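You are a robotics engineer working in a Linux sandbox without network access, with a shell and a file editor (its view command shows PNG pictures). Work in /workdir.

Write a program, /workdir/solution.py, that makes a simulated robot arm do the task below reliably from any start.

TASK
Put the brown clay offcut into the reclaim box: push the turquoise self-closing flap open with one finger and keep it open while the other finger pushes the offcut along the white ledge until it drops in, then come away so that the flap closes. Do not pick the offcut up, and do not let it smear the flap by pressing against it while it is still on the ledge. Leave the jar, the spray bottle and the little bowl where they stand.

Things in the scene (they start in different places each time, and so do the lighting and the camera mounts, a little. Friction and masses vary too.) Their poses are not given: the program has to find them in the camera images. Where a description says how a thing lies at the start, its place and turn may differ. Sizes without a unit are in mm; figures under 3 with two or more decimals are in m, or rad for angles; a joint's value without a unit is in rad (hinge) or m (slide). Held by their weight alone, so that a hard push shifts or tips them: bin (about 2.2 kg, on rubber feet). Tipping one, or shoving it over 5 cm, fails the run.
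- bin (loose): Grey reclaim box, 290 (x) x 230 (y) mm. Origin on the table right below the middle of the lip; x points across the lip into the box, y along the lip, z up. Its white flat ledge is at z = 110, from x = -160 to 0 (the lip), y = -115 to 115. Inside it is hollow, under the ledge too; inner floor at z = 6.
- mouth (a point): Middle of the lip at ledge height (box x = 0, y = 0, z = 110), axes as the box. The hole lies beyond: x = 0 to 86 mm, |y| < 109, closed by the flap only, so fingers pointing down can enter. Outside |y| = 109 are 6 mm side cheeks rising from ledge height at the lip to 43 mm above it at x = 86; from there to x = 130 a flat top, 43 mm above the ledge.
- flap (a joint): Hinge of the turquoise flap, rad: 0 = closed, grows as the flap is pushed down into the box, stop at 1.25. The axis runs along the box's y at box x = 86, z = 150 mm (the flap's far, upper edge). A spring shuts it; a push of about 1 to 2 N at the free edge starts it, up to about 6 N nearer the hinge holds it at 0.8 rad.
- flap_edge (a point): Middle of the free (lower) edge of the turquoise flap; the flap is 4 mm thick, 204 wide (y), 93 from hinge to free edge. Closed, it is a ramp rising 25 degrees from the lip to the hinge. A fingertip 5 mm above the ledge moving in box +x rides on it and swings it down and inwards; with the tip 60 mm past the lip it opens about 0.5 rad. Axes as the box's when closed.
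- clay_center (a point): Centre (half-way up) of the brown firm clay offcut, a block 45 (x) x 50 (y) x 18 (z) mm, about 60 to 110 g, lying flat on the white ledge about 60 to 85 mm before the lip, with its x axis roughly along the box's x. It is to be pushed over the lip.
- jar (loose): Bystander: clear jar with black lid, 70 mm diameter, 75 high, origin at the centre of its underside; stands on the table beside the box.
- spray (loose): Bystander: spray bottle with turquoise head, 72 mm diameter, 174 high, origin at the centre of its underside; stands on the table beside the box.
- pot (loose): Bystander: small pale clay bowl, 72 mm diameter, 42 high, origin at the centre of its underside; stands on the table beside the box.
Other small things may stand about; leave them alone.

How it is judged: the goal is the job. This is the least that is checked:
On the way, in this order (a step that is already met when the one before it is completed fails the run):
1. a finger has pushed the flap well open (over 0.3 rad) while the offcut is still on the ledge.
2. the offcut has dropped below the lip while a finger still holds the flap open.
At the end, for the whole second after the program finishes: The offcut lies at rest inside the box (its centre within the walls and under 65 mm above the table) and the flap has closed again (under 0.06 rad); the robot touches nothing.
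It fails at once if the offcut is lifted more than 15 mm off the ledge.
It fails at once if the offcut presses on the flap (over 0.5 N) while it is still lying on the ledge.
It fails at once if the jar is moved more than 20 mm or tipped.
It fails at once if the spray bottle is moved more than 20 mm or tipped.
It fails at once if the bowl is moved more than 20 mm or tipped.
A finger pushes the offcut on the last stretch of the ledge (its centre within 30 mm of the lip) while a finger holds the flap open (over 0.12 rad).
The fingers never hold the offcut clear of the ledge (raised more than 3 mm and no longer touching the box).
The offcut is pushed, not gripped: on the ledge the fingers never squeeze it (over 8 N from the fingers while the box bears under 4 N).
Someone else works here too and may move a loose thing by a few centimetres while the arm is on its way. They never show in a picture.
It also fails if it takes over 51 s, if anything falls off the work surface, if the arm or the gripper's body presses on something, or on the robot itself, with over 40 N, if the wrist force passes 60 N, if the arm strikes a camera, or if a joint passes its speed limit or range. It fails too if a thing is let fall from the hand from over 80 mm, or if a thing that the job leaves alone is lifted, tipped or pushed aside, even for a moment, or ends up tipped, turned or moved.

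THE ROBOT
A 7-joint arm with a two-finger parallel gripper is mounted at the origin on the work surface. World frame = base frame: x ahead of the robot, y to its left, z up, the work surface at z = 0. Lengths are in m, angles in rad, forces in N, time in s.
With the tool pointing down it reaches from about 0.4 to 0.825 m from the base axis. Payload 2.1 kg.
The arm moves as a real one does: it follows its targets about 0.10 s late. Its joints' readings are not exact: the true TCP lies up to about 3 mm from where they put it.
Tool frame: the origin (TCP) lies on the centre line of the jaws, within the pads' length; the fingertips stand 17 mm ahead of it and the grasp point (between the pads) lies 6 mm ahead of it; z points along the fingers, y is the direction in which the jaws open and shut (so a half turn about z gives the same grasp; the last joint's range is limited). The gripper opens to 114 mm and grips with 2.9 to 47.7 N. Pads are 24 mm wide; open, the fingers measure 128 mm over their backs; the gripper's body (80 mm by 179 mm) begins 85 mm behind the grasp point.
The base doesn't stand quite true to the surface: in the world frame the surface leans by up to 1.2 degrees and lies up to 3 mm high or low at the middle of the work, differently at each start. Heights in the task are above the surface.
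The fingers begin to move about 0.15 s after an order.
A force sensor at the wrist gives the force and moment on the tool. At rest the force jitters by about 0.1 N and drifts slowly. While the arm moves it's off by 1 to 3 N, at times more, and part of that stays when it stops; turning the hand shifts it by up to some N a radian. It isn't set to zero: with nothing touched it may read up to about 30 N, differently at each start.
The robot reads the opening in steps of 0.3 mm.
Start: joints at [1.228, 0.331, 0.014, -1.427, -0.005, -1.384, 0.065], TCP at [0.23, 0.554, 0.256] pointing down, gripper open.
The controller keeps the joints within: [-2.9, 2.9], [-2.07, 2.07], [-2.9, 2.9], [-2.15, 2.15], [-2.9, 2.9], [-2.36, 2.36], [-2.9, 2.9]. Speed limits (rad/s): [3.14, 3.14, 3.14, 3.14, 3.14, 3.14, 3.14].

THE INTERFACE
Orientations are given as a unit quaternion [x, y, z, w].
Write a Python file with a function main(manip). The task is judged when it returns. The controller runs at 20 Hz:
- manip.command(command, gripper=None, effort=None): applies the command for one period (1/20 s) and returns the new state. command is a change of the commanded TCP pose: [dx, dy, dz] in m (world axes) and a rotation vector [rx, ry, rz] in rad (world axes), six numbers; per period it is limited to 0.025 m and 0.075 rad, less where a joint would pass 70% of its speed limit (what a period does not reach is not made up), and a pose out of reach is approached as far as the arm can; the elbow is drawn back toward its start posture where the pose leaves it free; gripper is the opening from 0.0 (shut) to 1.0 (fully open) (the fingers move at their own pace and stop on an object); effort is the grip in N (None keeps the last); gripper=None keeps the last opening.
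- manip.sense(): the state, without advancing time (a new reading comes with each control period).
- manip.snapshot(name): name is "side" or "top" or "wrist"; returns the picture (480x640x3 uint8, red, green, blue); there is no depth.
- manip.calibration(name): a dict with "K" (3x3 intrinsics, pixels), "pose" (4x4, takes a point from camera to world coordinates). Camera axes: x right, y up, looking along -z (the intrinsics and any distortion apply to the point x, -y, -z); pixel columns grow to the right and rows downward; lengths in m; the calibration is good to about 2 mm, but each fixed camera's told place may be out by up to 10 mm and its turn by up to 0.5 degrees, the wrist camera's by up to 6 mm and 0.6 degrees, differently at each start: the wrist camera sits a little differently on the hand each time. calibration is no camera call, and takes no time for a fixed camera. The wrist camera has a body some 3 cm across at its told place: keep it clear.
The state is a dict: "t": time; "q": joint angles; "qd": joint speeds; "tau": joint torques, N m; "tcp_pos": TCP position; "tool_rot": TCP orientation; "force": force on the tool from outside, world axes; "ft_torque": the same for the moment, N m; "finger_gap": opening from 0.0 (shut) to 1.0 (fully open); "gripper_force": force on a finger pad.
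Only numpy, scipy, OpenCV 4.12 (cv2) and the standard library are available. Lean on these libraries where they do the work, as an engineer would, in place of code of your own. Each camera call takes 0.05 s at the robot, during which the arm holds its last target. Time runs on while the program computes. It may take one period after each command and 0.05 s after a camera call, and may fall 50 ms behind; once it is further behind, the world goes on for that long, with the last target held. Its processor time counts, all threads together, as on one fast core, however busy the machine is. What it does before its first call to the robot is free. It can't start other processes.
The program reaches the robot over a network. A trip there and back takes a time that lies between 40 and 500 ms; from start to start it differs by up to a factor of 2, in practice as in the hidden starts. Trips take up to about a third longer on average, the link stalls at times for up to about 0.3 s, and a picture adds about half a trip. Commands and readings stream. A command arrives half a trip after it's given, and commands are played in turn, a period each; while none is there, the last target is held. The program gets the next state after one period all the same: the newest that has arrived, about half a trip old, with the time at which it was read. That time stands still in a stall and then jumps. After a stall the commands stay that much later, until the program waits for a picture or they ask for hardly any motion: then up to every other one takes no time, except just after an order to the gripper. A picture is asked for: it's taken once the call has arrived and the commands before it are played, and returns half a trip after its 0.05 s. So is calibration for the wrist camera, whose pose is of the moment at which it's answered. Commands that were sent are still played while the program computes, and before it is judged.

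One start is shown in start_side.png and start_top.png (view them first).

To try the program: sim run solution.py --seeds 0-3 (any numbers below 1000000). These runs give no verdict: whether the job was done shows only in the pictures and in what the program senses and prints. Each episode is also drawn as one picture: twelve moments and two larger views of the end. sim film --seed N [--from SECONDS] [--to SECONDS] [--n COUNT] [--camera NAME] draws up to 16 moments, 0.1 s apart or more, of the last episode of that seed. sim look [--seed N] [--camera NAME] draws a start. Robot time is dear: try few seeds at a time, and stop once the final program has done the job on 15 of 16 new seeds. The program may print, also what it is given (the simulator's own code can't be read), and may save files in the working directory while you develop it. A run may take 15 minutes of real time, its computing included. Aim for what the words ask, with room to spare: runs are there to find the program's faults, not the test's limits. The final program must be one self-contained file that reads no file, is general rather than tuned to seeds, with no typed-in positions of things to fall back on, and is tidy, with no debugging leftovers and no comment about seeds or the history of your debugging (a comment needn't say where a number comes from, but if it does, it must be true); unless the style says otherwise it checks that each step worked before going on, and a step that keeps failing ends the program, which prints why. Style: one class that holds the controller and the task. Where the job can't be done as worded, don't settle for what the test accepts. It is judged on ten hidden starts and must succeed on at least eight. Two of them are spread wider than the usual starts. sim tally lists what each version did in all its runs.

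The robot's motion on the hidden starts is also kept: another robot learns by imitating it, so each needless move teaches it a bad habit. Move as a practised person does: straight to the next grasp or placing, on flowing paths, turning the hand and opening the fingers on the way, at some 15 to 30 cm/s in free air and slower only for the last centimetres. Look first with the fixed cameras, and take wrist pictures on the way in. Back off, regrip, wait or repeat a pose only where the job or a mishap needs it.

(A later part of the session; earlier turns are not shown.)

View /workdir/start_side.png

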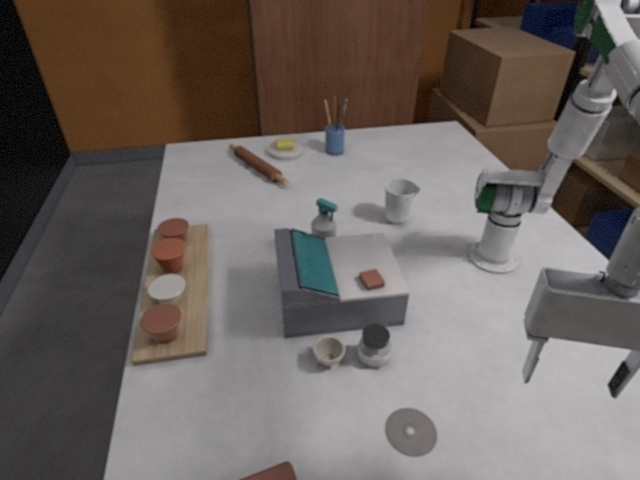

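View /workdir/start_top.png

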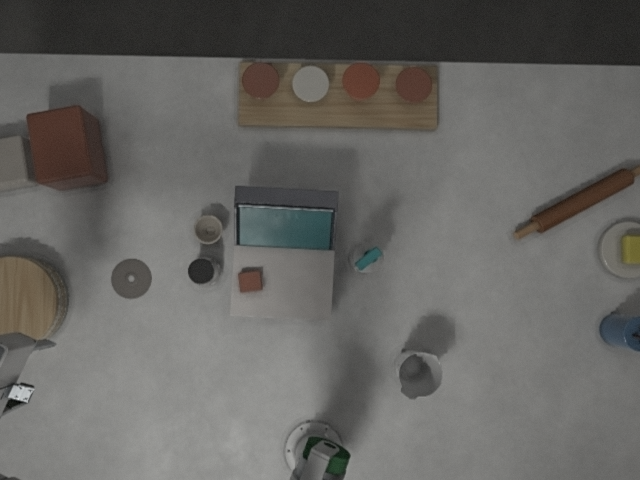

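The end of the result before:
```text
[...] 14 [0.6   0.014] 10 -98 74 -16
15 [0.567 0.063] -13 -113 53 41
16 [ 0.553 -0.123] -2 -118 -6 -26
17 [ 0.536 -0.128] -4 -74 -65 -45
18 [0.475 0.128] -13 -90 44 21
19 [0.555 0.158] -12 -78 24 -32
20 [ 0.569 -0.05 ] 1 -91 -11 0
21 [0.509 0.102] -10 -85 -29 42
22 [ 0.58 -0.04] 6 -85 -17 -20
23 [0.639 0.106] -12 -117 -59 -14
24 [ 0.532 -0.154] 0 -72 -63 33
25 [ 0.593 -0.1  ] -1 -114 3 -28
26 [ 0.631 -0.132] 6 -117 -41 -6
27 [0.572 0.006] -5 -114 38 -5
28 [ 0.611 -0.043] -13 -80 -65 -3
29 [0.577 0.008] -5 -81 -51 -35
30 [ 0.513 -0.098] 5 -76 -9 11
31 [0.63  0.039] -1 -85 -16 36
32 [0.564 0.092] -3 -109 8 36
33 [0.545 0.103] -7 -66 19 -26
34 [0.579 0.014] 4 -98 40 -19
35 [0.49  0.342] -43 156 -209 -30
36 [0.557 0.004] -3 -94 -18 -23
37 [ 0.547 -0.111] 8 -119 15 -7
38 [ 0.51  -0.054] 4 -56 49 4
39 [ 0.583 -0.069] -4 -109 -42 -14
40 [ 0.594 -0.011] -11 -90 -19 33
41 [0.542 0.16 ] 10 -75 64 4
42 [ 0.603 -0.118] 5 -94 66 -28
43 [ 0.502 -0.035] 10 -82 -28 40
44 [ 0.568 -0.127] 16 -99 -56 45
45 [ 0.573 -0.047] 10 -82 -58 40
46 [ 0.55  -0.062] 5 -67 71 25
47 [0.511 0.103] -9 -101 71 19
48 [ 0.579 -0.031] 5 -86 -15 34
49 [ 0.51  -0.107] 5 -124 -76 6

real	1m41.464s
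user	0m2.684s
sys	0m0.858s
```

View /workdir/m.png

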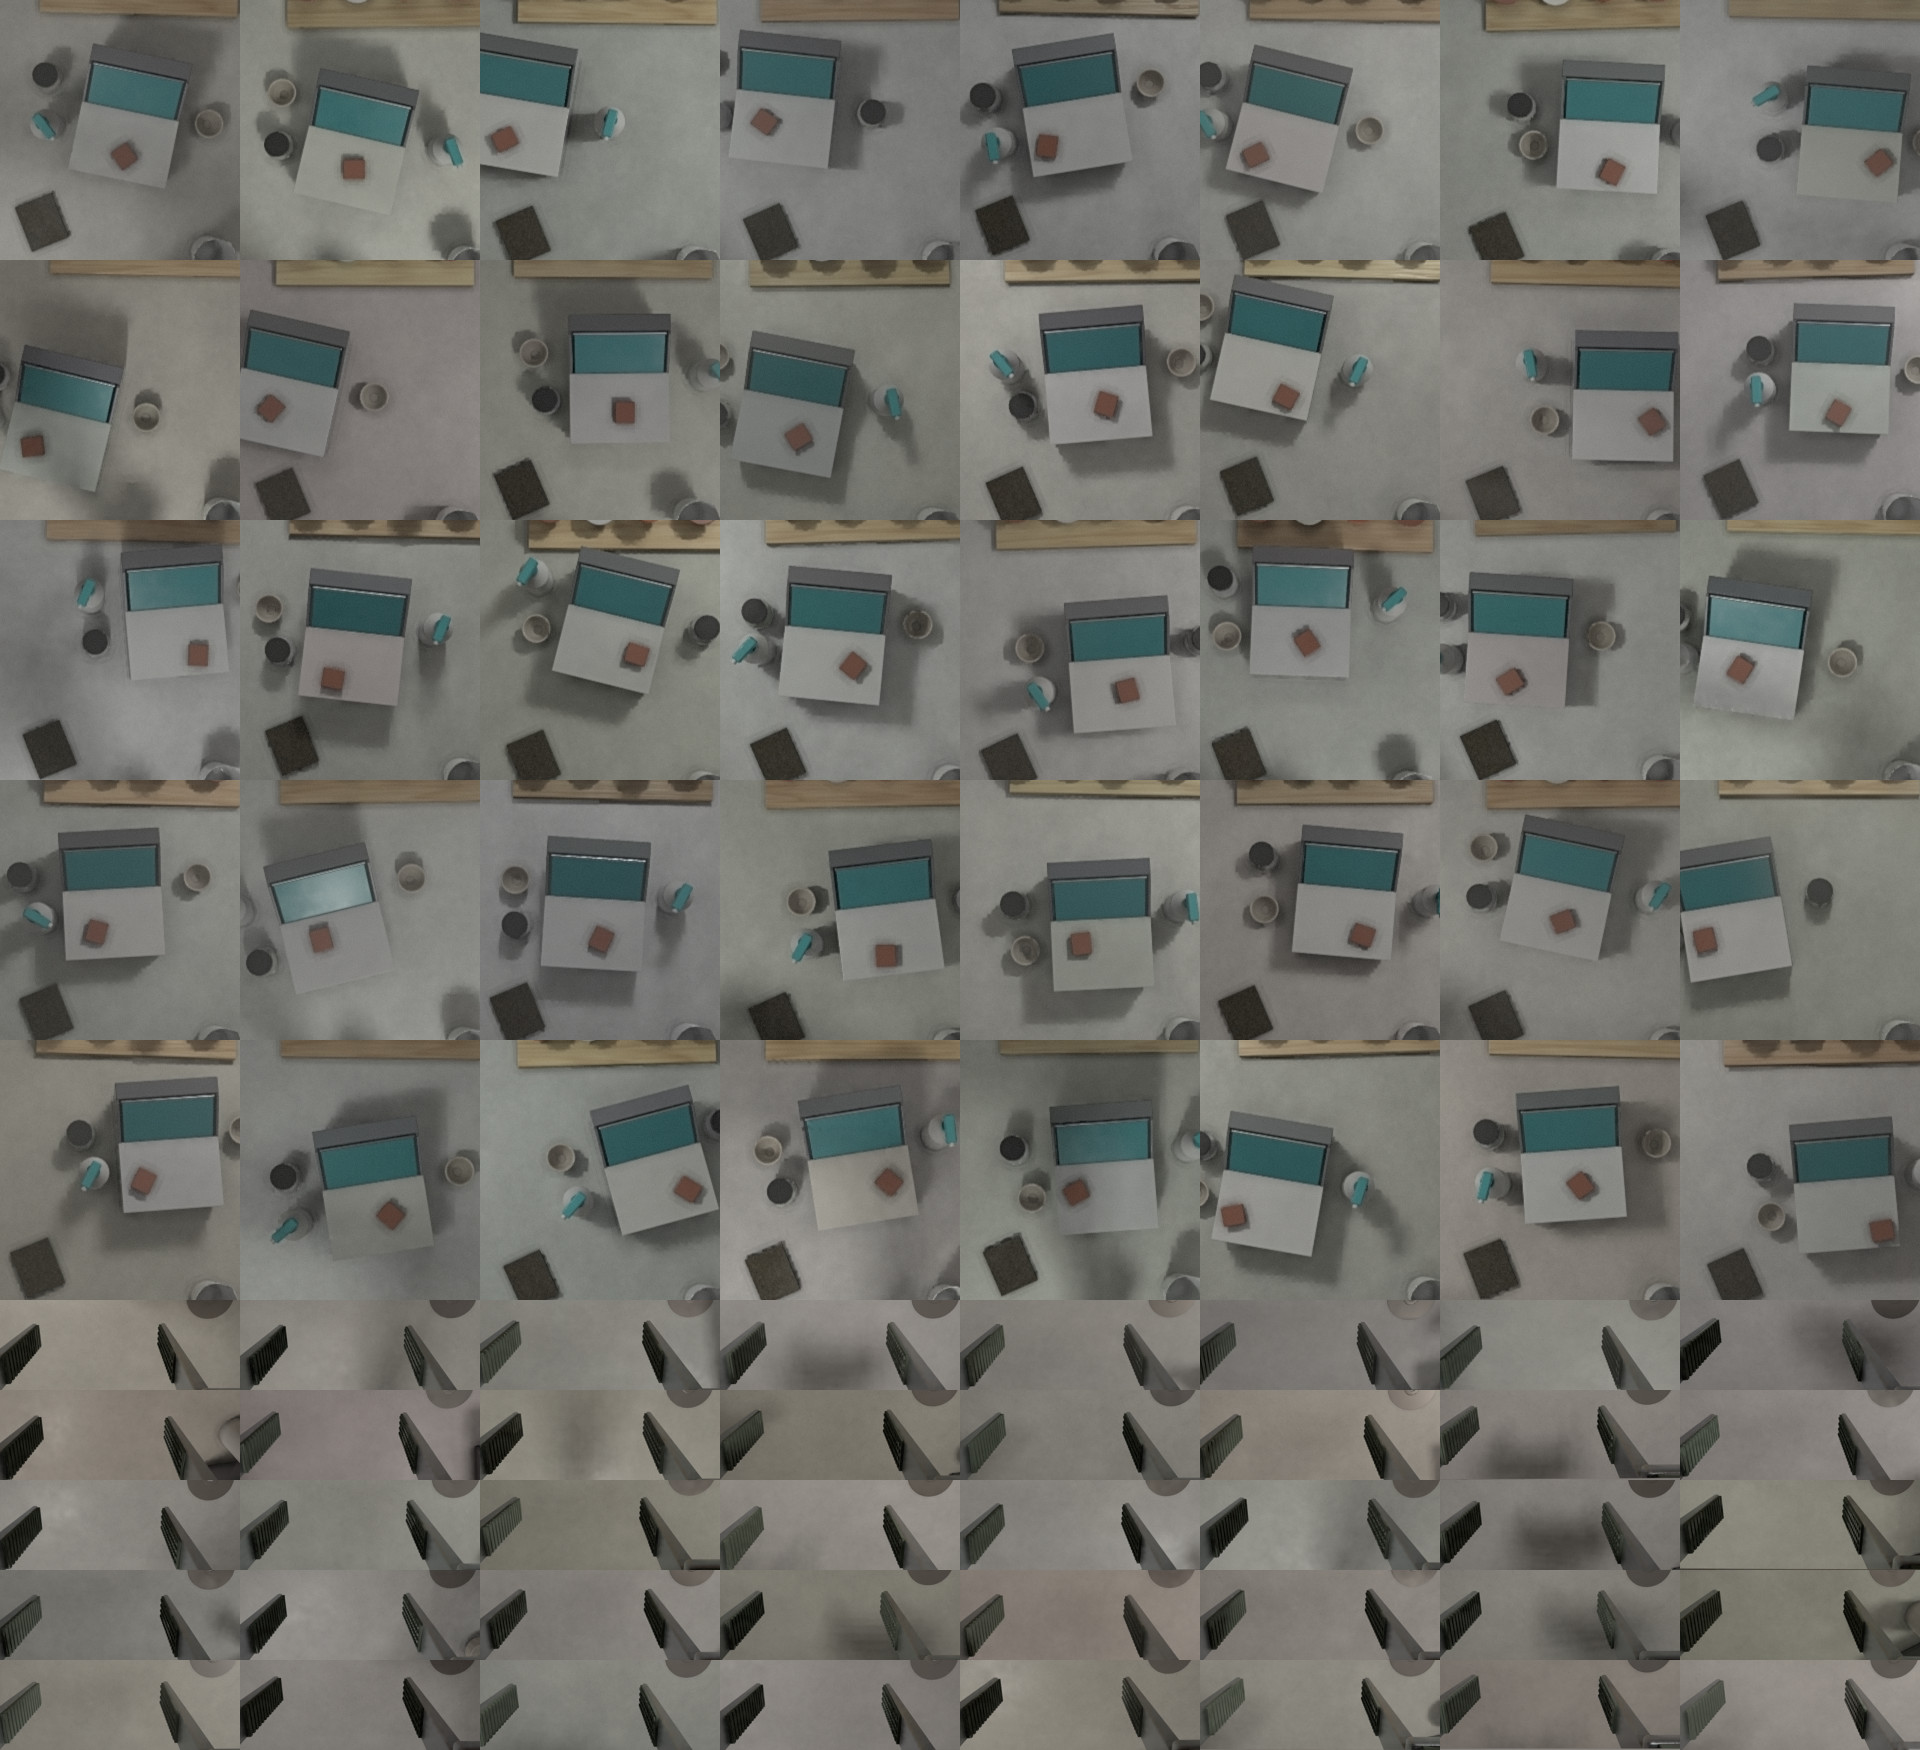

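```bash
cd /workdir; cat > solution.py <<'E'
"""Push the clay offcut into the reclaim box while the other finger holds the flap open.

The open jaws come down astride the offcut, square to one of its faces. As the hand advances,
the leading finger rides onto the flap and opens it, and the trailing pad pushes the offcut.
Once the flap is wide open the jaws narrow at the pace of the push, so that the leading finger
stays put, short of the hinge, until the offcut has dropped.

Poses are 4x4 matrices. A "grip" is (x, y, heading, gap) in the box frame: the place of the TCP,
the direction from the trailing to the leading finger, and the opening of the jaws.
"""
from collections import namedtuple
from itertools import product

import cv2
import numpy as np
from scipy.interpolate import BPoly
from scipy.ndimage import gaussian_filter1d, map_coordinates
from scipy.optimize import least_squares
from scipy.spatial.transform import Rotation

# The box and the offcut, in the box frame.
LEDGE_Z, LEDGE_LENGTH, LEDGE_HALF_WIDTH = 0.110, 0.160, 0.115
HOLE_HALF_WIDTH, FLAP_HALF_WIDTH = 0.109, 0.102
HINGE_X = 0.086
FLAP_SLOPE = np.tan(np.radians(25))
FLAP_Z = 0.112                      # upper face of the closed flap, at the lip
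CLAY_HALF = np.array([0.0225, 0.025])
CLAY_HEIGHT = 0.018

# The robot.
PERIOD = 0.05
TIP_AHEAD, FINGER_THICKNESS, PAD_HALF_WIDTH, FULL_GAP = 0.017, 0.007, 0.012, 0.114
PAD_CORNER = np.array([-0.012, 0.057, 0.017])   # tool frame: tip corner away from the camera
WRIST_RANGE = 2.6                   # how much of the last joint's range a plan may use
MIN_REACH = 0.39
FINGER_EFFORT = 30.0
FORCE_LIMIT = 25.0

# The motion.
LOOK_HEIGHT = 0.115                 # fingertips above the ledge; clears the spray bottle
PUSH_HEIGHT = 0.007
LEAVE_HEIGHT = 0.090
RUN_UP = 0.014                      # room between the trailing pad and the offcut on the way down
HOLD_X = 0.069                      # where the back of the leading finger holds the flap
DROP_X = 0.014                      # how far past the lip the offcut's centre is pushed
FREE_SPEED, NEAR_SPEED, PUSH_SPEED = 0.30, 0.16, 0.06
ATTEMPTS = 4

View = namedtuple("View", "image K camera hand gap")
Push = namedtuple("Push", "grips jaw_turn cost")   # hand yaw = box yaw + heading + jaw_turn


class OffcutPusher:
    """The controller and the task."""

    def __init__(self, manip):
        self.manip = manip
        self.state = manip.sense()
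        self.target = self.hand_pose()      # the commanded TCP pose
        self.gap = FULL_GAP                 # the commanded opening
        self.box = None                     # the box's pose in the world
        self.wrist_K = None
        self.mount = None                   # the wrist camera's pose on the hand

    # ------------------------------------------------------------------ geometry

    @staticmethod
    def pose(vector):
        """Pose from a translation and a rotation vector."""
        matrix = np.eye(4)
        matrix[:3, :3] = cv2.Rodrigues(np.array(vector[3:], float))[0]
        matrix[:3, 3] = vector[:3]
        return matrix

    @staticmethod
    def apply(pose, points):
        return np.asarray(points) @ pose[:3, :3].T + pose[:3, 3]

    @staticmethod
    def bearing(vector):
        return np.arctan2(vector[..., 1], vector[..., 0])

    @staticmethod
    def direction(angle):
        return np.stack([np.cos(angle), np.sin(angle)], axis=-1)

    def project(self, K, camera, points):
        """Pixels of points that are given in the same frame as the camera's pose."""
        seen = (self.apply(np.linalg.inv(camera), points) * [1, -1, -1]) @ K.T
        return seen[..., :2] / seen[..., 2:]

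    @staticmethod
    def unproject(K, camera, pixels, height, slope=0.0):
        """(x, y) where the pixels' rays meet the plane z = height + slope * x."""
        rays = np.c_[pixels, np.ones(len(pixels))] @ np.linalg.inv(K).T * [1, -1, -1]
        rays = rays @ camera[:3, :3].T
        normal = np.array([-slope, 0, 1])
        reach = (height - camera[:3, 3] @ normal) / (rays @ normal)
        return camera[:2, 3] + reach[:, None] * rays[:, :2]

    def hand_pose(self):
        return self.pose([*self.state["tcp_pos"],
                          *Rotation.from_quat(self.state["tool_rot"]).as_rotvec()])

    # ------------------------------------------------------------------ cameras

    def fixed_view(self, name):
        calibration = self.manip.calibration(name)
        return View(self.manip.snapshot(name), calibration["K"], calibration["pose"], None, None)

    def wrist_view(self):
        image = self.manip.snapshot("wrist")
        self.state = self.manip.sense()
        hand = self.hand_pose()
        return View(image, self.wrist_K, hand @ self.mount, hand,
                    self.state["finger_gap"] * FULL_GAP)

    def calibrate_wrist_camera(self):
        """Correct the told mount so that the pads' corners appear where they really are."""
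        calibration = self.manip.calibration("wrist")
        self.state = self.manip.sense()
        self.wrist_K = calibration["K"]
        told = self.mount = np.linalg.inv(self.hand_pose()) @ calibration["pose"]
        red = self.wrist_view().image[..., 0].astype(np.float32)
        corners = PAD_CORNER * [[1, -1, 1], [1, 1, 1]]
        seen = np.array([self.find_pad_corner(red, corner) for corner in corners])
        spread = np.repeat([0.003, 0.005], 3)

        def misfit(error):
            expected = self.project(self.wrist_K, told @ self.pose(error * spread), corners)
            return np.r_[(expected - seen).ravel(), error]

        error = least_squares(misfit, np.zeros(6)).x
        if np.abs(error).max() < 3.5:
            self.mount = told @ self.pose(error * spread)
        else:
            print("The pads were not recognised; using the told mount of the wrist camera.")

    def find_pad_corner(self, grey, corner, size=64, search=34):
        """Pixel of a pad's corner: the best match of its two dark-to-light edges."""
        apex, *ends = self.project(self.wrist_K, self.mount,
                                   corner + [[0, 0, 0], [0.021, 0, 0], [0, 0, -0.022]])
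        arms = np.array(ends) - apex
        offsets = np.dstack(np.meshgrid(*2 * [np.arange(-size, size + 1)]))
        template = np.zeros(offsets.shape[:2], np.float32)
        for arm, other in (arms, arms[::-1]):
            normal = np.array([arm[1], -arm[0]]) / np.linalg.norm(arm)
            outward = offsets @ normal * -np.sign(normal @ other)
            along = offsets @ arm / (arm @ arm)
            template += outward * np.exp(-outward ** 2 / 6) * ((along > 0) & (along < 1))
        patch = cv2.getRectSubPix(grey, 2 * (2 * (size + search) + 1,), tuple(apex))
        score = cv2.matchTemplate(patch, template, cv2.TM_CCOEFF)
        score = cv2.resize(score, None, fx=5, fy=5, interpolation=cv2.INTER_LANCZOS4)
        return apex - search + (np.array(cv2.minMaxLoc(score)[3]) - 2) / 5

    def unhidden(self, view):
        """Mask of the pixels that no finger covers."""
        mask = np.ones(view.image.shape[:2], np.uint8)
        if view.hand is not None:
            for side in (-1, 1):
                finger = [[x * half_width, side * (view.gap / 2 + y), z]
                          for z, half_width, back in ((0.019, 0.015, 0.009), (-0.08, 0.02, 0.02))
                          for x in (-1, 1) for y in (-0.002, back)]
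                outline = self.project(view.K, self.mount, finger).astype(np.int32)
                cv2.fillConvexPoly(mask, cv2.convexHull(outline), 0)
        return mask

    def colour_masks(self, view):
        """Masks of the turquoise and of the brown pixels."""
        red, green, blue = cv2.split(cv2.GaussianBlur(view.image, (3, 3), 0).astype(np.float32))
        cyan, warm = np.minimum(green, blue) - red, red - np.maximum(green, blue)
        unhidden = self.unhidden(view)
        masks = (cyan > np.clip(0.2 * green, 8, 16), warm > np.clip(0.17 * red, 8, 24))
        return [cv2.morphologyEx(mask * unhidden, cv2.MORPH_OPEN, np.ones((3, 3), np.uint8))
                for mask in masks]

    @staticmethod
    def blobs(mask):
        """Outlines of a mask's blobs, largest first."""
        outlines = cv2.findContours(mask, cv2.RETR_EXTERNAL, cv2.CHAIN_APPROX_NONE)[0]
        return [outline[:, 0] for outline in sorted(outlines, key=cv2.contourArea, reverse=True)]

    # ------------------------------------------------------------------ finding the box

    def box_candidates(self, view):
        """Poses of the box that would explain a flap-sized turquoise blob."""
        for outline in self.blobs(self.colour_masks(view)[0])[:3]:
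            points = self.unproject(view.K, view.camera, outline, FLAP_Z + FLAP_SLOPE * HINGE_X / 2)
            centre, sides, angle = cv2.minAreaRect(points.astype(np.float32))
            if 0.15 < max(sides) < 0.26 and 0.05 < min(sides) < 0.12:
                yaw = np.radians((angle + (0 if sides[0] > sides[1] else 90)) % 180 - 90)
                for turn in (yaw, yaw - np.copysign(np.pi, yaw)):
                    yield self.pose([*(centre - HINGE_X / 2 * self.direction(turn)), 0, 0, 0, turn])

    def flap_samples(self, view, step=10):
        """A grid of unhidden pixels, and which of them are turquoise."""
        rows, columns = np.nonzero(self.unhidden(view)[::step, ::step])
        turquoise = self.colour_masks(view)[0][::step, ::step]
        return step * np.c_[columns, rows], turquoise[rows, columns]

    def depth_in_flap(self, view, box, pixels):
        """How far inside the outline of the closed flap each pixel lies (negative: outside)."""
        x, y = self.unproject(view.K, np.linalg.inv(box) @ view.camera, pixels, FLAP_Z, FLAP_SLOPE).T
        return np.minimum(np.minimum(x, HINGE_X - x), FLAP_HALF_WIDTH - np.abs(y))

    def flap_is_in_place(self, view):
        """Whether the turquoise starts at the lip, as it does with the flap shut and the box unmoved."""
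        pixels, turquoise = self.flap_samples(view, step=5)
        depth = self.depth_in_flap(view, self.box, pixels)
        wrong = np.where(turquoise, (depth < -0.004) & (depth > -0.015), depth > 0.004)
        return wrong[depth < 0.015].sum() <= 20 + 0.1 * np.sum(np.abs(depth) < 0.015)

    def fit_box(self, view):
        """Update the box's pose from a wrist view: roughly by the flap's area, then by edges."""
        pixels, turquoise = self.flap_samples(view)

        def slid(shift):
            return self.box @ self.pose([0.02 * shift[0], 0.02 * shift[1], 0, 0, 0, 0.05 * shift[2]])

        def area_misfit(shift):
            inside = 0.5 + 0.5 * np.tanh(self.depth_in_flap(view, slid(shift), pixels) / 0.005)
            return np.r_[inside - turquoise, 0.5 * shift]

        rough = slid(least_squares(area_misfit, np.zeros(3), ftol=1e-3).x)
        spread = np.array([0.01, 0.01, 0.003, 0.008, 0.008, 0.03])
        error = np.zeros(6)

        def camera(error):
            return np.linalg.inv(rough @ self.pose(error * spread)) @ view.camera

        def edge_misfit(error, points, found, normals):
            gaps = self.project(view.K, camera(error), points) - found
            return np.r_[np.sum(gaps * normals, axis=1), error]

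        for search in (16, 8, 4):
            edges = self.find_box_edges(view, camera(error), search)
            fit = least_squares(edge_misfit, error, args=edges, ftol=1e-4,
                                loss="soft_l1" if search > 4 else "cauchy")
            error = fit.x
        if np.sum(np.abs(fit.fun[:-6]) < 1.5) < 12:
            return False
        self.box = rough @ self.pose(error * spread)
        return True

    def find_box_edges(self, view, camera, search):
        """Points on the ledge's and the flap's edges, their measured pixels and their normals."""
        flap_end = 0.9 * HINGE_X
        contrast, brightness, cyan = None, [0.5, 0.5, 0.5], [-0.5, 0.75, 0.75]
        # Each edge runs with its own surface on the left, and names the colour that falls across it.
        edges = [([0, -0.1, LEDGE_Z], [0, 0.1, LEDGE_Z], brightness),
                 ([-LEDGE_LENGTH, 0.11, LEDGE_Z], [-LEDGE_LENGTH, -0.11, LEDGE_Z], contrast)]
        for side in (1, -1):
            ledge_y, flap_y = side * LEDGE_HALF_WIDTH, side * FLAP_HALF_WIDTH
            edges.append((*[[0, ledge_y, LEDGE_Z], [-LEDGE_LENGTH, ledge_y, LEDGE_Z]][::side], contrast))
            edges.append((*[[flap_end, flap_y, FLAP_Z + FLAP_SLOPE * flap_end],
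                            [0, flap_y, FLAP_Z]][::side], cyan))

        unhidden, image = self.unhidden(view), view.image.astype(np.float32)
        across = np.arange(-search, search + 0.1, 0.25)
        results = []
        for start, end, colour in edges:
            count = int(np.linalg.norm(np.subtract(end, start)) / 0.012)
            points = np.linspace(start, end, count + 1)[1:-1]
            pixels = self.project(view.K, camera, points)
            tangent = (pixels[-1] - pixels[0]) / np.linalg.norm(pixels[-1] - pixels[0])
            normal = np.array([-tangent[1], tangent[0]])
            strips = (pixels[:, None, None] + np.arange(-9, 10, 2)[:, None, None] * tangent
                      + across[:, None] * normal).astype(np.float32)
            visible = map_coordinates(unhidden, strips.T[::-1], order=0).all(axis=(0, 1))
            samples = cv2.remap(image, strips.reshape(-1, len(across), 2), None, cv2.INTER_LINEAR)
            profiles = samples.reshape(*strips.shape[:3], 3).mean(axis=1)
            slopes = 4 * gaussian_filter1d(profiles, 3, axis=1, order=1, mode="nearest")
            strength = np.linalg.norm(slopes, axis=2) if colour is contrast else -slopes @ colour
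            found = pixels + across[strength.argmax(axis=1), None] * normal
            keep = visible & (strength.max(axis=1) > 2.0)
            results.append((points[keep], found[keep], np.tile(normal, (keep.sum(), 1))))
        return [np.concatenate(part) for part in zip(*results)]

    # ------------------------------------------------------------------ finding the offcut

    def find_offcut(self, view):
        """(x, y, yaw) of the offcut in the box frame, or None if it is not seen on the ledge."""
        camera = np.linalg.inv(self.box) @ view.camera
        for outline in self.blobs(self.colour_masks(view)[1]):
            points = self.unproject(view.K, camera, outline, LEDGE_Z + 0.75 * CLAY_HEIGHT)
            (x, y), sides, angle = cv2.minAreaRect(points.astype(np.float32))
            if (-LEDGE_LENGTH < x < 0.005 and abs(y) < LEDGE_HALF_WIDTH
                    and min(sides) > 0.03 and max(sides) < 0.085):
                clear = cv2.erode(self.unhidden(view), np.ones((5, 5), np.uint8), borderValue=0)
                outline = outline[clear[outline[:, 1], outline[:, 0]] > 0]
                outline = outline[::1 + len(outline) // 100]
                fits = [least_squares(self.outline_misfit, [x, y, np.radians(angle + turn)],
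                                      args=(view.K, camera, outline), loss="soft_l1",
                                      x_scale=[0.001, 0.001, 0.03], ftol=1e-3) for turn in (0, 90)]
                return min(fits, key=lambda fit: fit.cost).x
        return None

    def outline_misfit(self, offcut, K, camera, outline):
        """Distances in pixels from an outline to the silhouette of the offcut at a given pose."""
        corners = list(product(*np.c_[-CLAY_HALF, CLAY_HALF], (0, CLAY_HEIGHT)))
        corners = self.apply(self.pose([*offcut[:2], LEDGE_Z, 0, 0, offcut[2]]), corners)
        pixels = self.project(K, camera, corners)
        hull = pixels[cv2.convexHull(pixels.astype(np.float32), returnPoints=False)[:, 0]]
        normals = self.direction(self.bearing(np.roll(hull, -1, axis=0) - hull) - np.pi / 2)
        return np.max(outline @ normals.T - np.sum(hull * normals, axis=1), axis=1)

    # ------------------------------------------------------------------ planning

    def plan_push(self, offcut, turn_cost):
        """The best push over the offcut's faces, final headings, bends and jaw openings."""
        box_yaw, hand_yaw = self.bearing(self.box[:, 0]), self.hand_setting()[3]
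        # With the hand pointing down, last joint + hand yaw - bearing of the TCP hardly changes.
        hand = self.hand_pose()
        wrist_sum = self.state["q"][6] + self.bearing(hand[:, 1]) - self.bearing(hand[:, 3])
        pushes = []
        for face in range(4):
            heading = (offcut[2] + face * np.pi / 2 + np.pi) % (2 * np.pi) - np.pi
            if abs(heading) > 1.4:
                continue
            grips, costs = self.pushes_on_face(offcut[:2], heading, *np.roll(CLAY_HALF, face))
            grips, cost = grips[costs.argmin()], costs.min()
            places = self.apply(self.box, np.c_[grips[:, :2], np.zeros(len(grips))])
            cost += 50 * max(MIN_REACH - np.linalg.norm(places[0, :2]), 0)
            for jaw_turn in (0, np.pi, -np.pi):
                yaws = box_yaw + grips[:, 2] + jaw_turn
                wrist = wrist_sum - yaws + self.bearing(places)
                if np.abs(wrist).max() < WRIST_RANGE:
                    pushes.append(Push(grips, jaw_turn, cost + turn_cost * abs(yaws[0] - hand_yaw)))
        if not pushes:
            raise RuntimeError("no push lies within the wrist's range")
        return min(pushes, key=lambda push: push.cost)

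    def pushes_on_face(self, centre, heading, half_length, half_width, samples=60):
        """Grips and costs of pushes that bend to a final heading and then run straight.

        The pad stays flush with the face, and the bends are gentle enough for the offcut to turn
        with it. The first grip of each push stands clear of the offcut by the run-up.
        """
        finals = np.r_[np.linspace(-0.6, 0.6, 25), np.clip(heading, -0.6, 0.6)]
        final, radius, opening = np.array(list(product(
            finals, (0.085, 0.06), (FULL_GAP, 0.102, 0.09)))).T[..., None]

        def course(lengths):
            headings = heading + np.clip(final - heading, -lengths / radius, lengths / radius)
            steps = np.diff(lengths, axis=-1, prepend=0)[..., None] * self.direction(headings)
            return centre + np.cumsum(steps, axis=1), headings

        lengths = np.arange(0, 0.25, 0.002)
        total = lengths[np.argmax(course(lengths)[0][..., 0] >= DROP_X, axis=1)]
        centres, headings = course(total[:, None] * np.r_[0, np.linspace(0, 1, samples)])
        ahead, left = self.direction(headings), self.direction(headings + np.pi / 2)
        cos, sin = ahead[..., 0], np.abs(ahead[..., 1])

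        # A bend loads the outer end of the pad, so the pad is set off a little that way.
        set_off = -0.005 * np.tanh((final - heading) / 0.15)
        trailing = centres - half_length * ahead + set_off[..., None] * left
        trailing[:, 0] -= RUN_UP * ahead[:, 0]
        to_hold = (HOLD_X - trailing[..., 0] - PAD_HALF_WIDTH * sin) / cos - FINGER_THICKNESS
        gaps = np.minimum(opening, to_hold)
        leading = trailing + (gaps[..., None] + FINGER_THICKNESS) * ahead
        grips = np.dstack([trailing + gaps[..., None] / 2 * ahead, headings, gaps])

        def excess(values, counted=True):
            return np.max(np.maximum(values, 0) * counted / 0.005, axis=1) ** 2

        leading_x = leading[..., 0] + PAD_HALF_WIDTH * sin
        offcut_x = centres[..., 0] + half_length * cos + half_width * sin
        offcut_y = np.abs(centres[..., 1]) + half_length * sin + half_width * cos
        safe_y = HOLE_HALF_WIDTH - 0.012
        costs = (excess(offcut_y - safe_y, offcut_x > 0)
                 + excess(np.abs(leading[..., 1]) + PAD_HALF_WIDTH - safe_y, leading_x > 0)
                 + excess(np.abs(trailing[..., 1]) + PAD_HALF_WIDTH - LEDGE_HALF_WIDTH) / 4
                 + excess(0.05 - leading_x, offcut_x > -0.005) / 4
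                 + (np.abs(final) + 0.8 * np.abs(final - heading) * 0.085 / radius
                    + 10 * (FULL_GAP - opening))[:, 0])
        return grips, costs

    def settings(self, push, height):
        """Rows of (x, y, z, yaw, gap) in the world, with the fingertips so high above the ledge."""
        x, y, headings, gaps = push.grips.T
        places = self.apply(self.box, np.c_[x, y, np.full_like(x, LEDGE_Z + height + TIP_AHEAD)])
        return np.c_[places, self.bearing(self.box[:, 0]) + headings + push.jaw_turn, gaps]

    def viewpoint(self, setting, height):
        """A setting raised above the ledge, and drawn in so that the wrist camera sees the flap."""
        x, y, _ = self.apply(np.linalg.inv(self.box), setting[:3])
        place = [np.clip(x, -0.07, -0.01), y, LEDGE_Z + height + TIP_AHEAD]
        return np.r_[self.apply(self.box, place), setting[3:]]

    # ------------------------------------------------------------------ motion

    def hand_setting(self):
        """The commanded (x, y, z, yaw, gap); yaw is the bearing of the jaws' axis."""
        return np.r_[self.target[:3, 3], self.bearing(self.target[:, 1]), self.gap]

    def glide(self, *settings, speed):
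        """Move to the last setting on a Bezier curve that the ones before it shape."""
        controls = np.array([self.hand_setting(), *settings])
        self.follow(BPoly(controls[:, None], [0, 1])(np.linspace(0, 1, 50)), speed, turn_rate=1.0)

    def follow(self, path, speed, turn_rate):
        """Run through rows of settings, easing in and out; stop if the hand meets resistance."""
        steps = np.abs(np.diff(path, axis=0))
        times = np.r_[0, np.cumsum(np.max([np.linalg.norm(steps[:, :3], axis=1) / speed,
                                           steps[:, 3] / turn_rate,
                                           steps[:, 4] / PUSH_SPEED], axis=0))]
        ease = 3 + round(12 * speed)
        clock = PERIOD * np.arange(1 - ease, np.ceil(times[-1] / PERIOD) + ease + 1)
        rows = np.column_stack([np.interp(clock, times, column) for column in path.T])
        rows = gaussian_filter1d(rows, ease / 2.2, axis=0, mode="nearest", radius=ease)
        rows[:-1, 4] = rows[1:, 4]      # the fingers answer a period later than the arm
        rest_force = self.state["force"]
        for *place, yaw, self.gap in rows:
            turn = Rotation.from_euler("xz", [np.pi, yaw + np.pi / 2])
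            change = turn * Rotation.from_matrix(self.target[:3, :3]).inv()
            self.state = self.manip.command(np.r_[place - self.target[:3, 3], change.as_rotvec()],
                                            min(self.gap / FULL_GAP, 1.0), FINGER_EFFORT)
            self.target = self.pose([*place, *turn.as_rotvec()])
            if np.linalg.norm(self.state["force"] - rest_force) > FORCE_LIMIT:
                raise RuntimeError("the hand met unexpected resistance")

    # ------------------------------------------------------------------ the task

    def survey(self):
        """Find the box and the offcut with a fixed camera; returns the offcut's pose."""
        for name in ("top", "side"):
            view = self.fixed_view(name)
            for self.box in self.box_candidates(view):
                offcut = self.find_offcut(view)
                if offcut is not None:
                    return offcut
        raise RuntimeError("the fixed cameras show no box with an offcut on its ledge")

    def run(self):
        pass


def main(manip):
    try:
        OffcutPusher(manip).run()
    except RuntimeError as failure:
        print(f"Stopped: {failure}.")
E
cat > t1.py <<'E'
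import pickle,time,numpy as np,cv2
from solution import *
import solution as S
np.set_printoptions(precision=2,suppress=True,linewidth=200)
class M:
    def __init__(s,d): s.d=d; s.st=d.get('s1',d['s'])
    def sense(s): return s.st
    def snapshot(s,n): return s.d[n][0]
    def calibration(s,n): return s.d[n][1]
if __name__=='__main__':
  d=pickle.load(open('data/p_432935.pkl','rb'));E=[];C=[]
  for k in range(10,50):
    for n in('top','wrist'): d[n]=(cv2.imread(f'looks/{n}_{k}.png')[...,::-1].copy(),d[n][1])
    p=OffcutPusher(M(d));t=time.process_time();o=p.survey();t1=time.process_time();p.calibrate_wrist_camera();t2=time.process_time();pu=p.plan_push(o,.2);t3=time.process_time()
    told=np.linalg.inv(p.hand_pose())@d['wrist'][1]['pose']
    e=np.r_[(p.mount-told)[:3,3]*1e3,np.degrees(Rotation.from_matrix(told[:3,:3].T@p.mount[:3,:3]).as_rotvec())];E.append(e)
    print(k,p.box[:2,3],o[:2]*1e3,'mount',e,'plan',np.degrees(pu.grips[[0,-1],2]),pu.grips[[0,-1],3]*1e3,round(pu.jaw_turn),round(pu.cost,2),np.diff([t,t1,t2,t3]))
    for c in p.project(p.wrist_K,p.mount,PAD_CORNER*[[1,-1,1],[1,1,1]]):
        x=cv2.resize(cv2.getRectSubPix(d['wrist'][0],(41,41),tuple(c)),None,fx=3,fy=3);cv2.circle(x,(61,61),2,(255,0,0),-1);C.append(x)
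  print(np.mean(E,0),np.std(E,0))
  cv2.imwrite('m.png',np.vstack([np.hstack(C[i:i+10]) for i in range(0,80,10)])[...,::-1])
E
python3 t1.py
```

View /workdir/m.png

```text
10 [ 0.57 -0.03] [-105.66   -5.54] mount [ 2.34  3.23 -1.14  0.05 -0.16 -0.32] plan [-45.11   0.  ] [114.    68.55] 0 0.75 [0.02 0.01 0.  ]
11 [0.52 0.  ] [-75.64 -10.55] mount [ 3.41 -2.34 -0.75  0.09  0.05 -0.22] plan [12.43  0.  ] [114.    70.27] 0 0.25 [0.02 0.01 0.  ]
12 [0.6  0.18] [-97.35  15.44] mount [-2.99  0.14  5.21 -0.01 -0.07 -0.11] plan [36.6  0. ] [114.    69.28] 0 0.69 [0.01 0.01 0.  ]
13 [0.61 0.12] [-65.22  36.95] mount [-0.93 -3.43  3.63  0.03  0.05 -0.24] plan [-33.64   0.  ] [114.    72.93] 0 0.53 [0.02 0.01 0.  ]
14 [0.6  0.01] [-98.37  73.99] mount [ 1.22 -1.51  2.44  0.07 -0.01 -0.23] plan [-17.38   0.  ] [114.    71.72] 0 0.3 [0.01 0.01 0.  ]
15 [0.57 0.06] [-112.8    54.72] mount [-1.3   4.59  5.14  0.04 -0.17  0.13] plan [27.51  0.  ] [102.    68.73] 0 0.63 [0.02 0.01 0.  ]
16 [ 0.55 -0.12] [-117.67   -8.2 ] mount [ 2.28  0.32  4.11  0.12 -0.02  0.02] plan [-24.78   0.  ] [114.   71.7] 0 0.36 [0.02 0.01 0.  ]
17 [ 0.54 -0.13] [-73.48 -66.29] mount [-4.11  0.21  4.95 -0.05 -0.01  0.19] plan [36.89  0.  ] [114.    69.53] 0 0.71 [0.02 0.01 0.  ]
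18 [0.48 0.13] [-90.18  46.52] mount [ 2.01 -1.31  5.3   0.13 -0.02 -0.19] plan [17.11  0.  ] [114.    69.01] 0 0.33 [0.02 0.01 0.  ]
19 [0.56 0.16] [-77.53  24.09] mount [ 0.2   2.39  1.35  0.03 -0.04  0.25] plan [-31.74   0.  ] [114.    72.78] 0 0.52 [0.01 0.01 0.  ]
20 [ 0.57 -0.05] [-92.04 -10.31] mount [-1.06 -0.58  3.65  0.02 -0.09 -0.43] plan [-0.21  0.  ] [114.    71.04] 0 0.08 [0.01 0.01 0.  ]
21 [0.51 0.1 ] [-84.95 -28.62] mount [-2.63 -0.95  2.56 -0.04 -0.04 -0.24] plan [41.32  0.  ] [114.    70.41] 0 0.77 [0.01 0.01 0.  ]
22 [ 0.58 -0.04] [-85.63 -17.15] mount [ 1.06 -1.25 -0.58  0.02 -0.05 -0.48] plan [-20.07   0.  ] [114.    71.18] 0 0.31 [0.02 0.01 0.  ]
23 [0.64 0.11] [-117.32  -58.23] mount [ 0.51 -1.19  5.95  0.1   0.01 -0.01] plan [-13.77   0.  ] [114.    69.98] 0 0.2 [0.02 0.01 0.  ]
24 [ 0.53 -0.15] [-71.86 -64.1 ] mount [-5.2   3.8  -0.44 -0.15 -0.19 -0.29] plan [36.91  0.  ] [114.    72.42] 0 0.72 [0.02 0.01 0.  ]
25 [ 0.59 -0.1 ] [-114.78    3.73] mount [ 1.36  3.15  2.04  0.07 -0.16 -0.22] plan [-10.69   0.  ] [114.    71.86] 0 0.19 [0.02 0.01 0.  ]
26 [ 0.63 -0.13] [-115.79  -43.1 ] mount [ 3.35  0.88  3.1   0.14 -0.05 -0.06] plan [2.75 0.  ] [114.    72.79] 0 0.15 [0.02 0.01 0.  ]
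27 [0.57 0.01] [-114.62   38.18] mount [-1.43 -4.01 -0.72 -0.05  0.06 -0.4 ] plan [-2.51  0.  ] [114.    69.12] 0 0.09 [0.02 0.01 0.  ]
28 [ 0.61 -0.04] [-79.48 -66.02] mount [-3.79  1.78 -0.68 -0.12 -0.06  0.06] plan [-3.45  0.  ] [114.    69.98] 0 0.07 [0.02 0.01 0.  ]
29 [0.58 0.01] [-80.75 -50.55] mount [ 2.19 -0.96  3.81  0.12 -0.14 -0.69] plan [56.15  0.  ] [114.    69.56] 0 1.04 [0.02 0.01 0.  ]
30 [ 0.51 -0.1 ] [-75.84  -9.38] mount [ 1.74 -0.25 -0.64  0.04 -0.05 -0.34] plan [8.58 0.  ] [114.    72.88] 0 0.25 [0.02 0.01 0.  ]
31 [0.63 0.04] [-85.4  -14.63] mount [-3.92 -4.69  1.82 -0.09  0.14 -0.04] plan [31.91  0.  ] [114.    72.68] 0 0.63 [0.02 0.01 0.  ]
32 [0.56 0.09] [-109.35    8.94] mount [-1.54  0.52  4.01  0.01 -0.04  0.03] plan [34.42  0.  ] [114.    68.68] 0 0.67 [0.01 0.01 0.  ]
33 [0.55 0.1 ] [-66.45  18.72] mount [-6.32 -0.43  0.9  -0.17 -0.01  0.01] plan [-22.96   0.  ] [114.   72.3] 0 0.35 [0.01 0.01 0.  ]
34 [0.58 0.01] [-98.1   41.31] mount [ 2.56  1.48  1.84  0.1  -0.05  0.01] plan [-17.26   0.  ] [114.    71.44] 0 0.27 [0.01 0.01 0.  ]
35 [0.52 0.07] [-59.04  31.47] mount [ 2.34 -1.3  -2.04  0.04 -0.06 -0.61] plan [-4.77  0.  ] [114.    72.05] 0 0.18 [0.02 0.01 0.  ]
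36 [0.56 0.  ] [-93.95 -19.29] mount [-1.88 -2.38 -1.1  -0.07 -0.   -0.45] plan [-20.63   0.  ] [114.    71.55] 0 0.29 [0.02 0.01 0.  ]
37 [ 0.55 -0.11] [-118.86   13.15] mount [ 0.59  0.83 -2.37 -0.02 -0.02 -0.04] plan [-3.29  0.  ] [114.    71.86] 0 0.14 [0.02 0.01 0.  ]
38 [ 0.51 -0.05] [-56.27  49.01] mount [ 1.69 -1.36  3.05  0.09  0.03 -0.03] plan [3.27 0.  ] [114.    71.27] 0 0.15 [0.01 0.01 0.  ]
39 [ 0.58 -0.07] [-108.94  -43.81] mount [-3.11 -2.74  1.64 -0.07 -0.   -0.43] plan [-10.56   0.  ] [114.    69.51] 0 0.17 [0.02 0.01 0.  ]
40 [ 0.59 -0.01] [-88.95 -19.55] mount [ 0.28  3.46 -2.77 -0.03 -0.16 -0.28] plan [34.  0.] [114.    70.21] 0 0.63 [0.02 0.01 0.  ]
41 [0.54 0.16] [-74.42  65.39] mount [-3.65 -0.64  5.61 -0.02 -0.05 -0.13] plan [3.29 0.  ] [114.    71.43] 0 0.17 [0.02 0.01 0.  ]
42 [ 0.6  -0.12] [-93.62  66.14] mount [-0.47  1.68  1.59  0.01 -0.1  -0.16] plan [-27.98   0.  ] [114.    72.14] 0 0.39 [0.01 0.01 0.  ]
43 [ 0.5  -0.04] [-81.88 -27.4 ] mount [-5.07 -0.55  2.4  -0.11 -0.01  0.01] plan [40.1  0. ] [114.    71.41] 0 0.81 [0.01 0.01 0.  ]
44 [ 0.57 -0.13] [-99.52 -56.18] mount [ 0.32  2.85  4.9   0.08 -0.14 -0.06] plan [45.79  0.  ] [114.    71.21] -3 0.97 [0.01 0.01 0.  ]
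45 [ 0.57 -0.05] [-81.78 -59.46] mount [ 1.93 -0.33 -0.33  0.05 -0.02 -0.18] plan [40.16  0.  ] [114.    71.33] 0 0.81 [0.01 0.01 0.  ]
46 [ 0.55 -0.06] [-64.   73.4] mount [-5.03  0.02  1.77 -0.12 -0.14 -0.6 ] plan [-65.84 -28.65] [114.    76.63] 0 1.52 [0.01 0.01 0.  ]
47 [0.51 0.1 ] [-101.08   71.79] mount [-2.74 -0.14 -2.39 -0.11  0.03  0.08] plan [19.38 -2.86] [102.    69.25] 0 0.84 [0.02 0.01 0.  ]
48 [ 0.58 -0.03] [-85.67 -15.99] mount [-5.88  2.8  -0.45 -0.17 -0.11  0.01] plan [31.01  0.  ] [114.    72.76] 0 0.64 [0.01 0.01 0.  ]
49 [ 0.51 -0.11] [-124.76  -76.63] mount [-3.51 -2.34  2.1  -0.07 -0.06 -0.64] plan [1.44 2.86] [114.    68.86] 0 0.19 [0.01 0.01 0.  ]
[-0.88 -0.01  1.71 -0.   -0.05 -0.18] [2.78 2.16 2.48 0.09 0.07 0.23]
```

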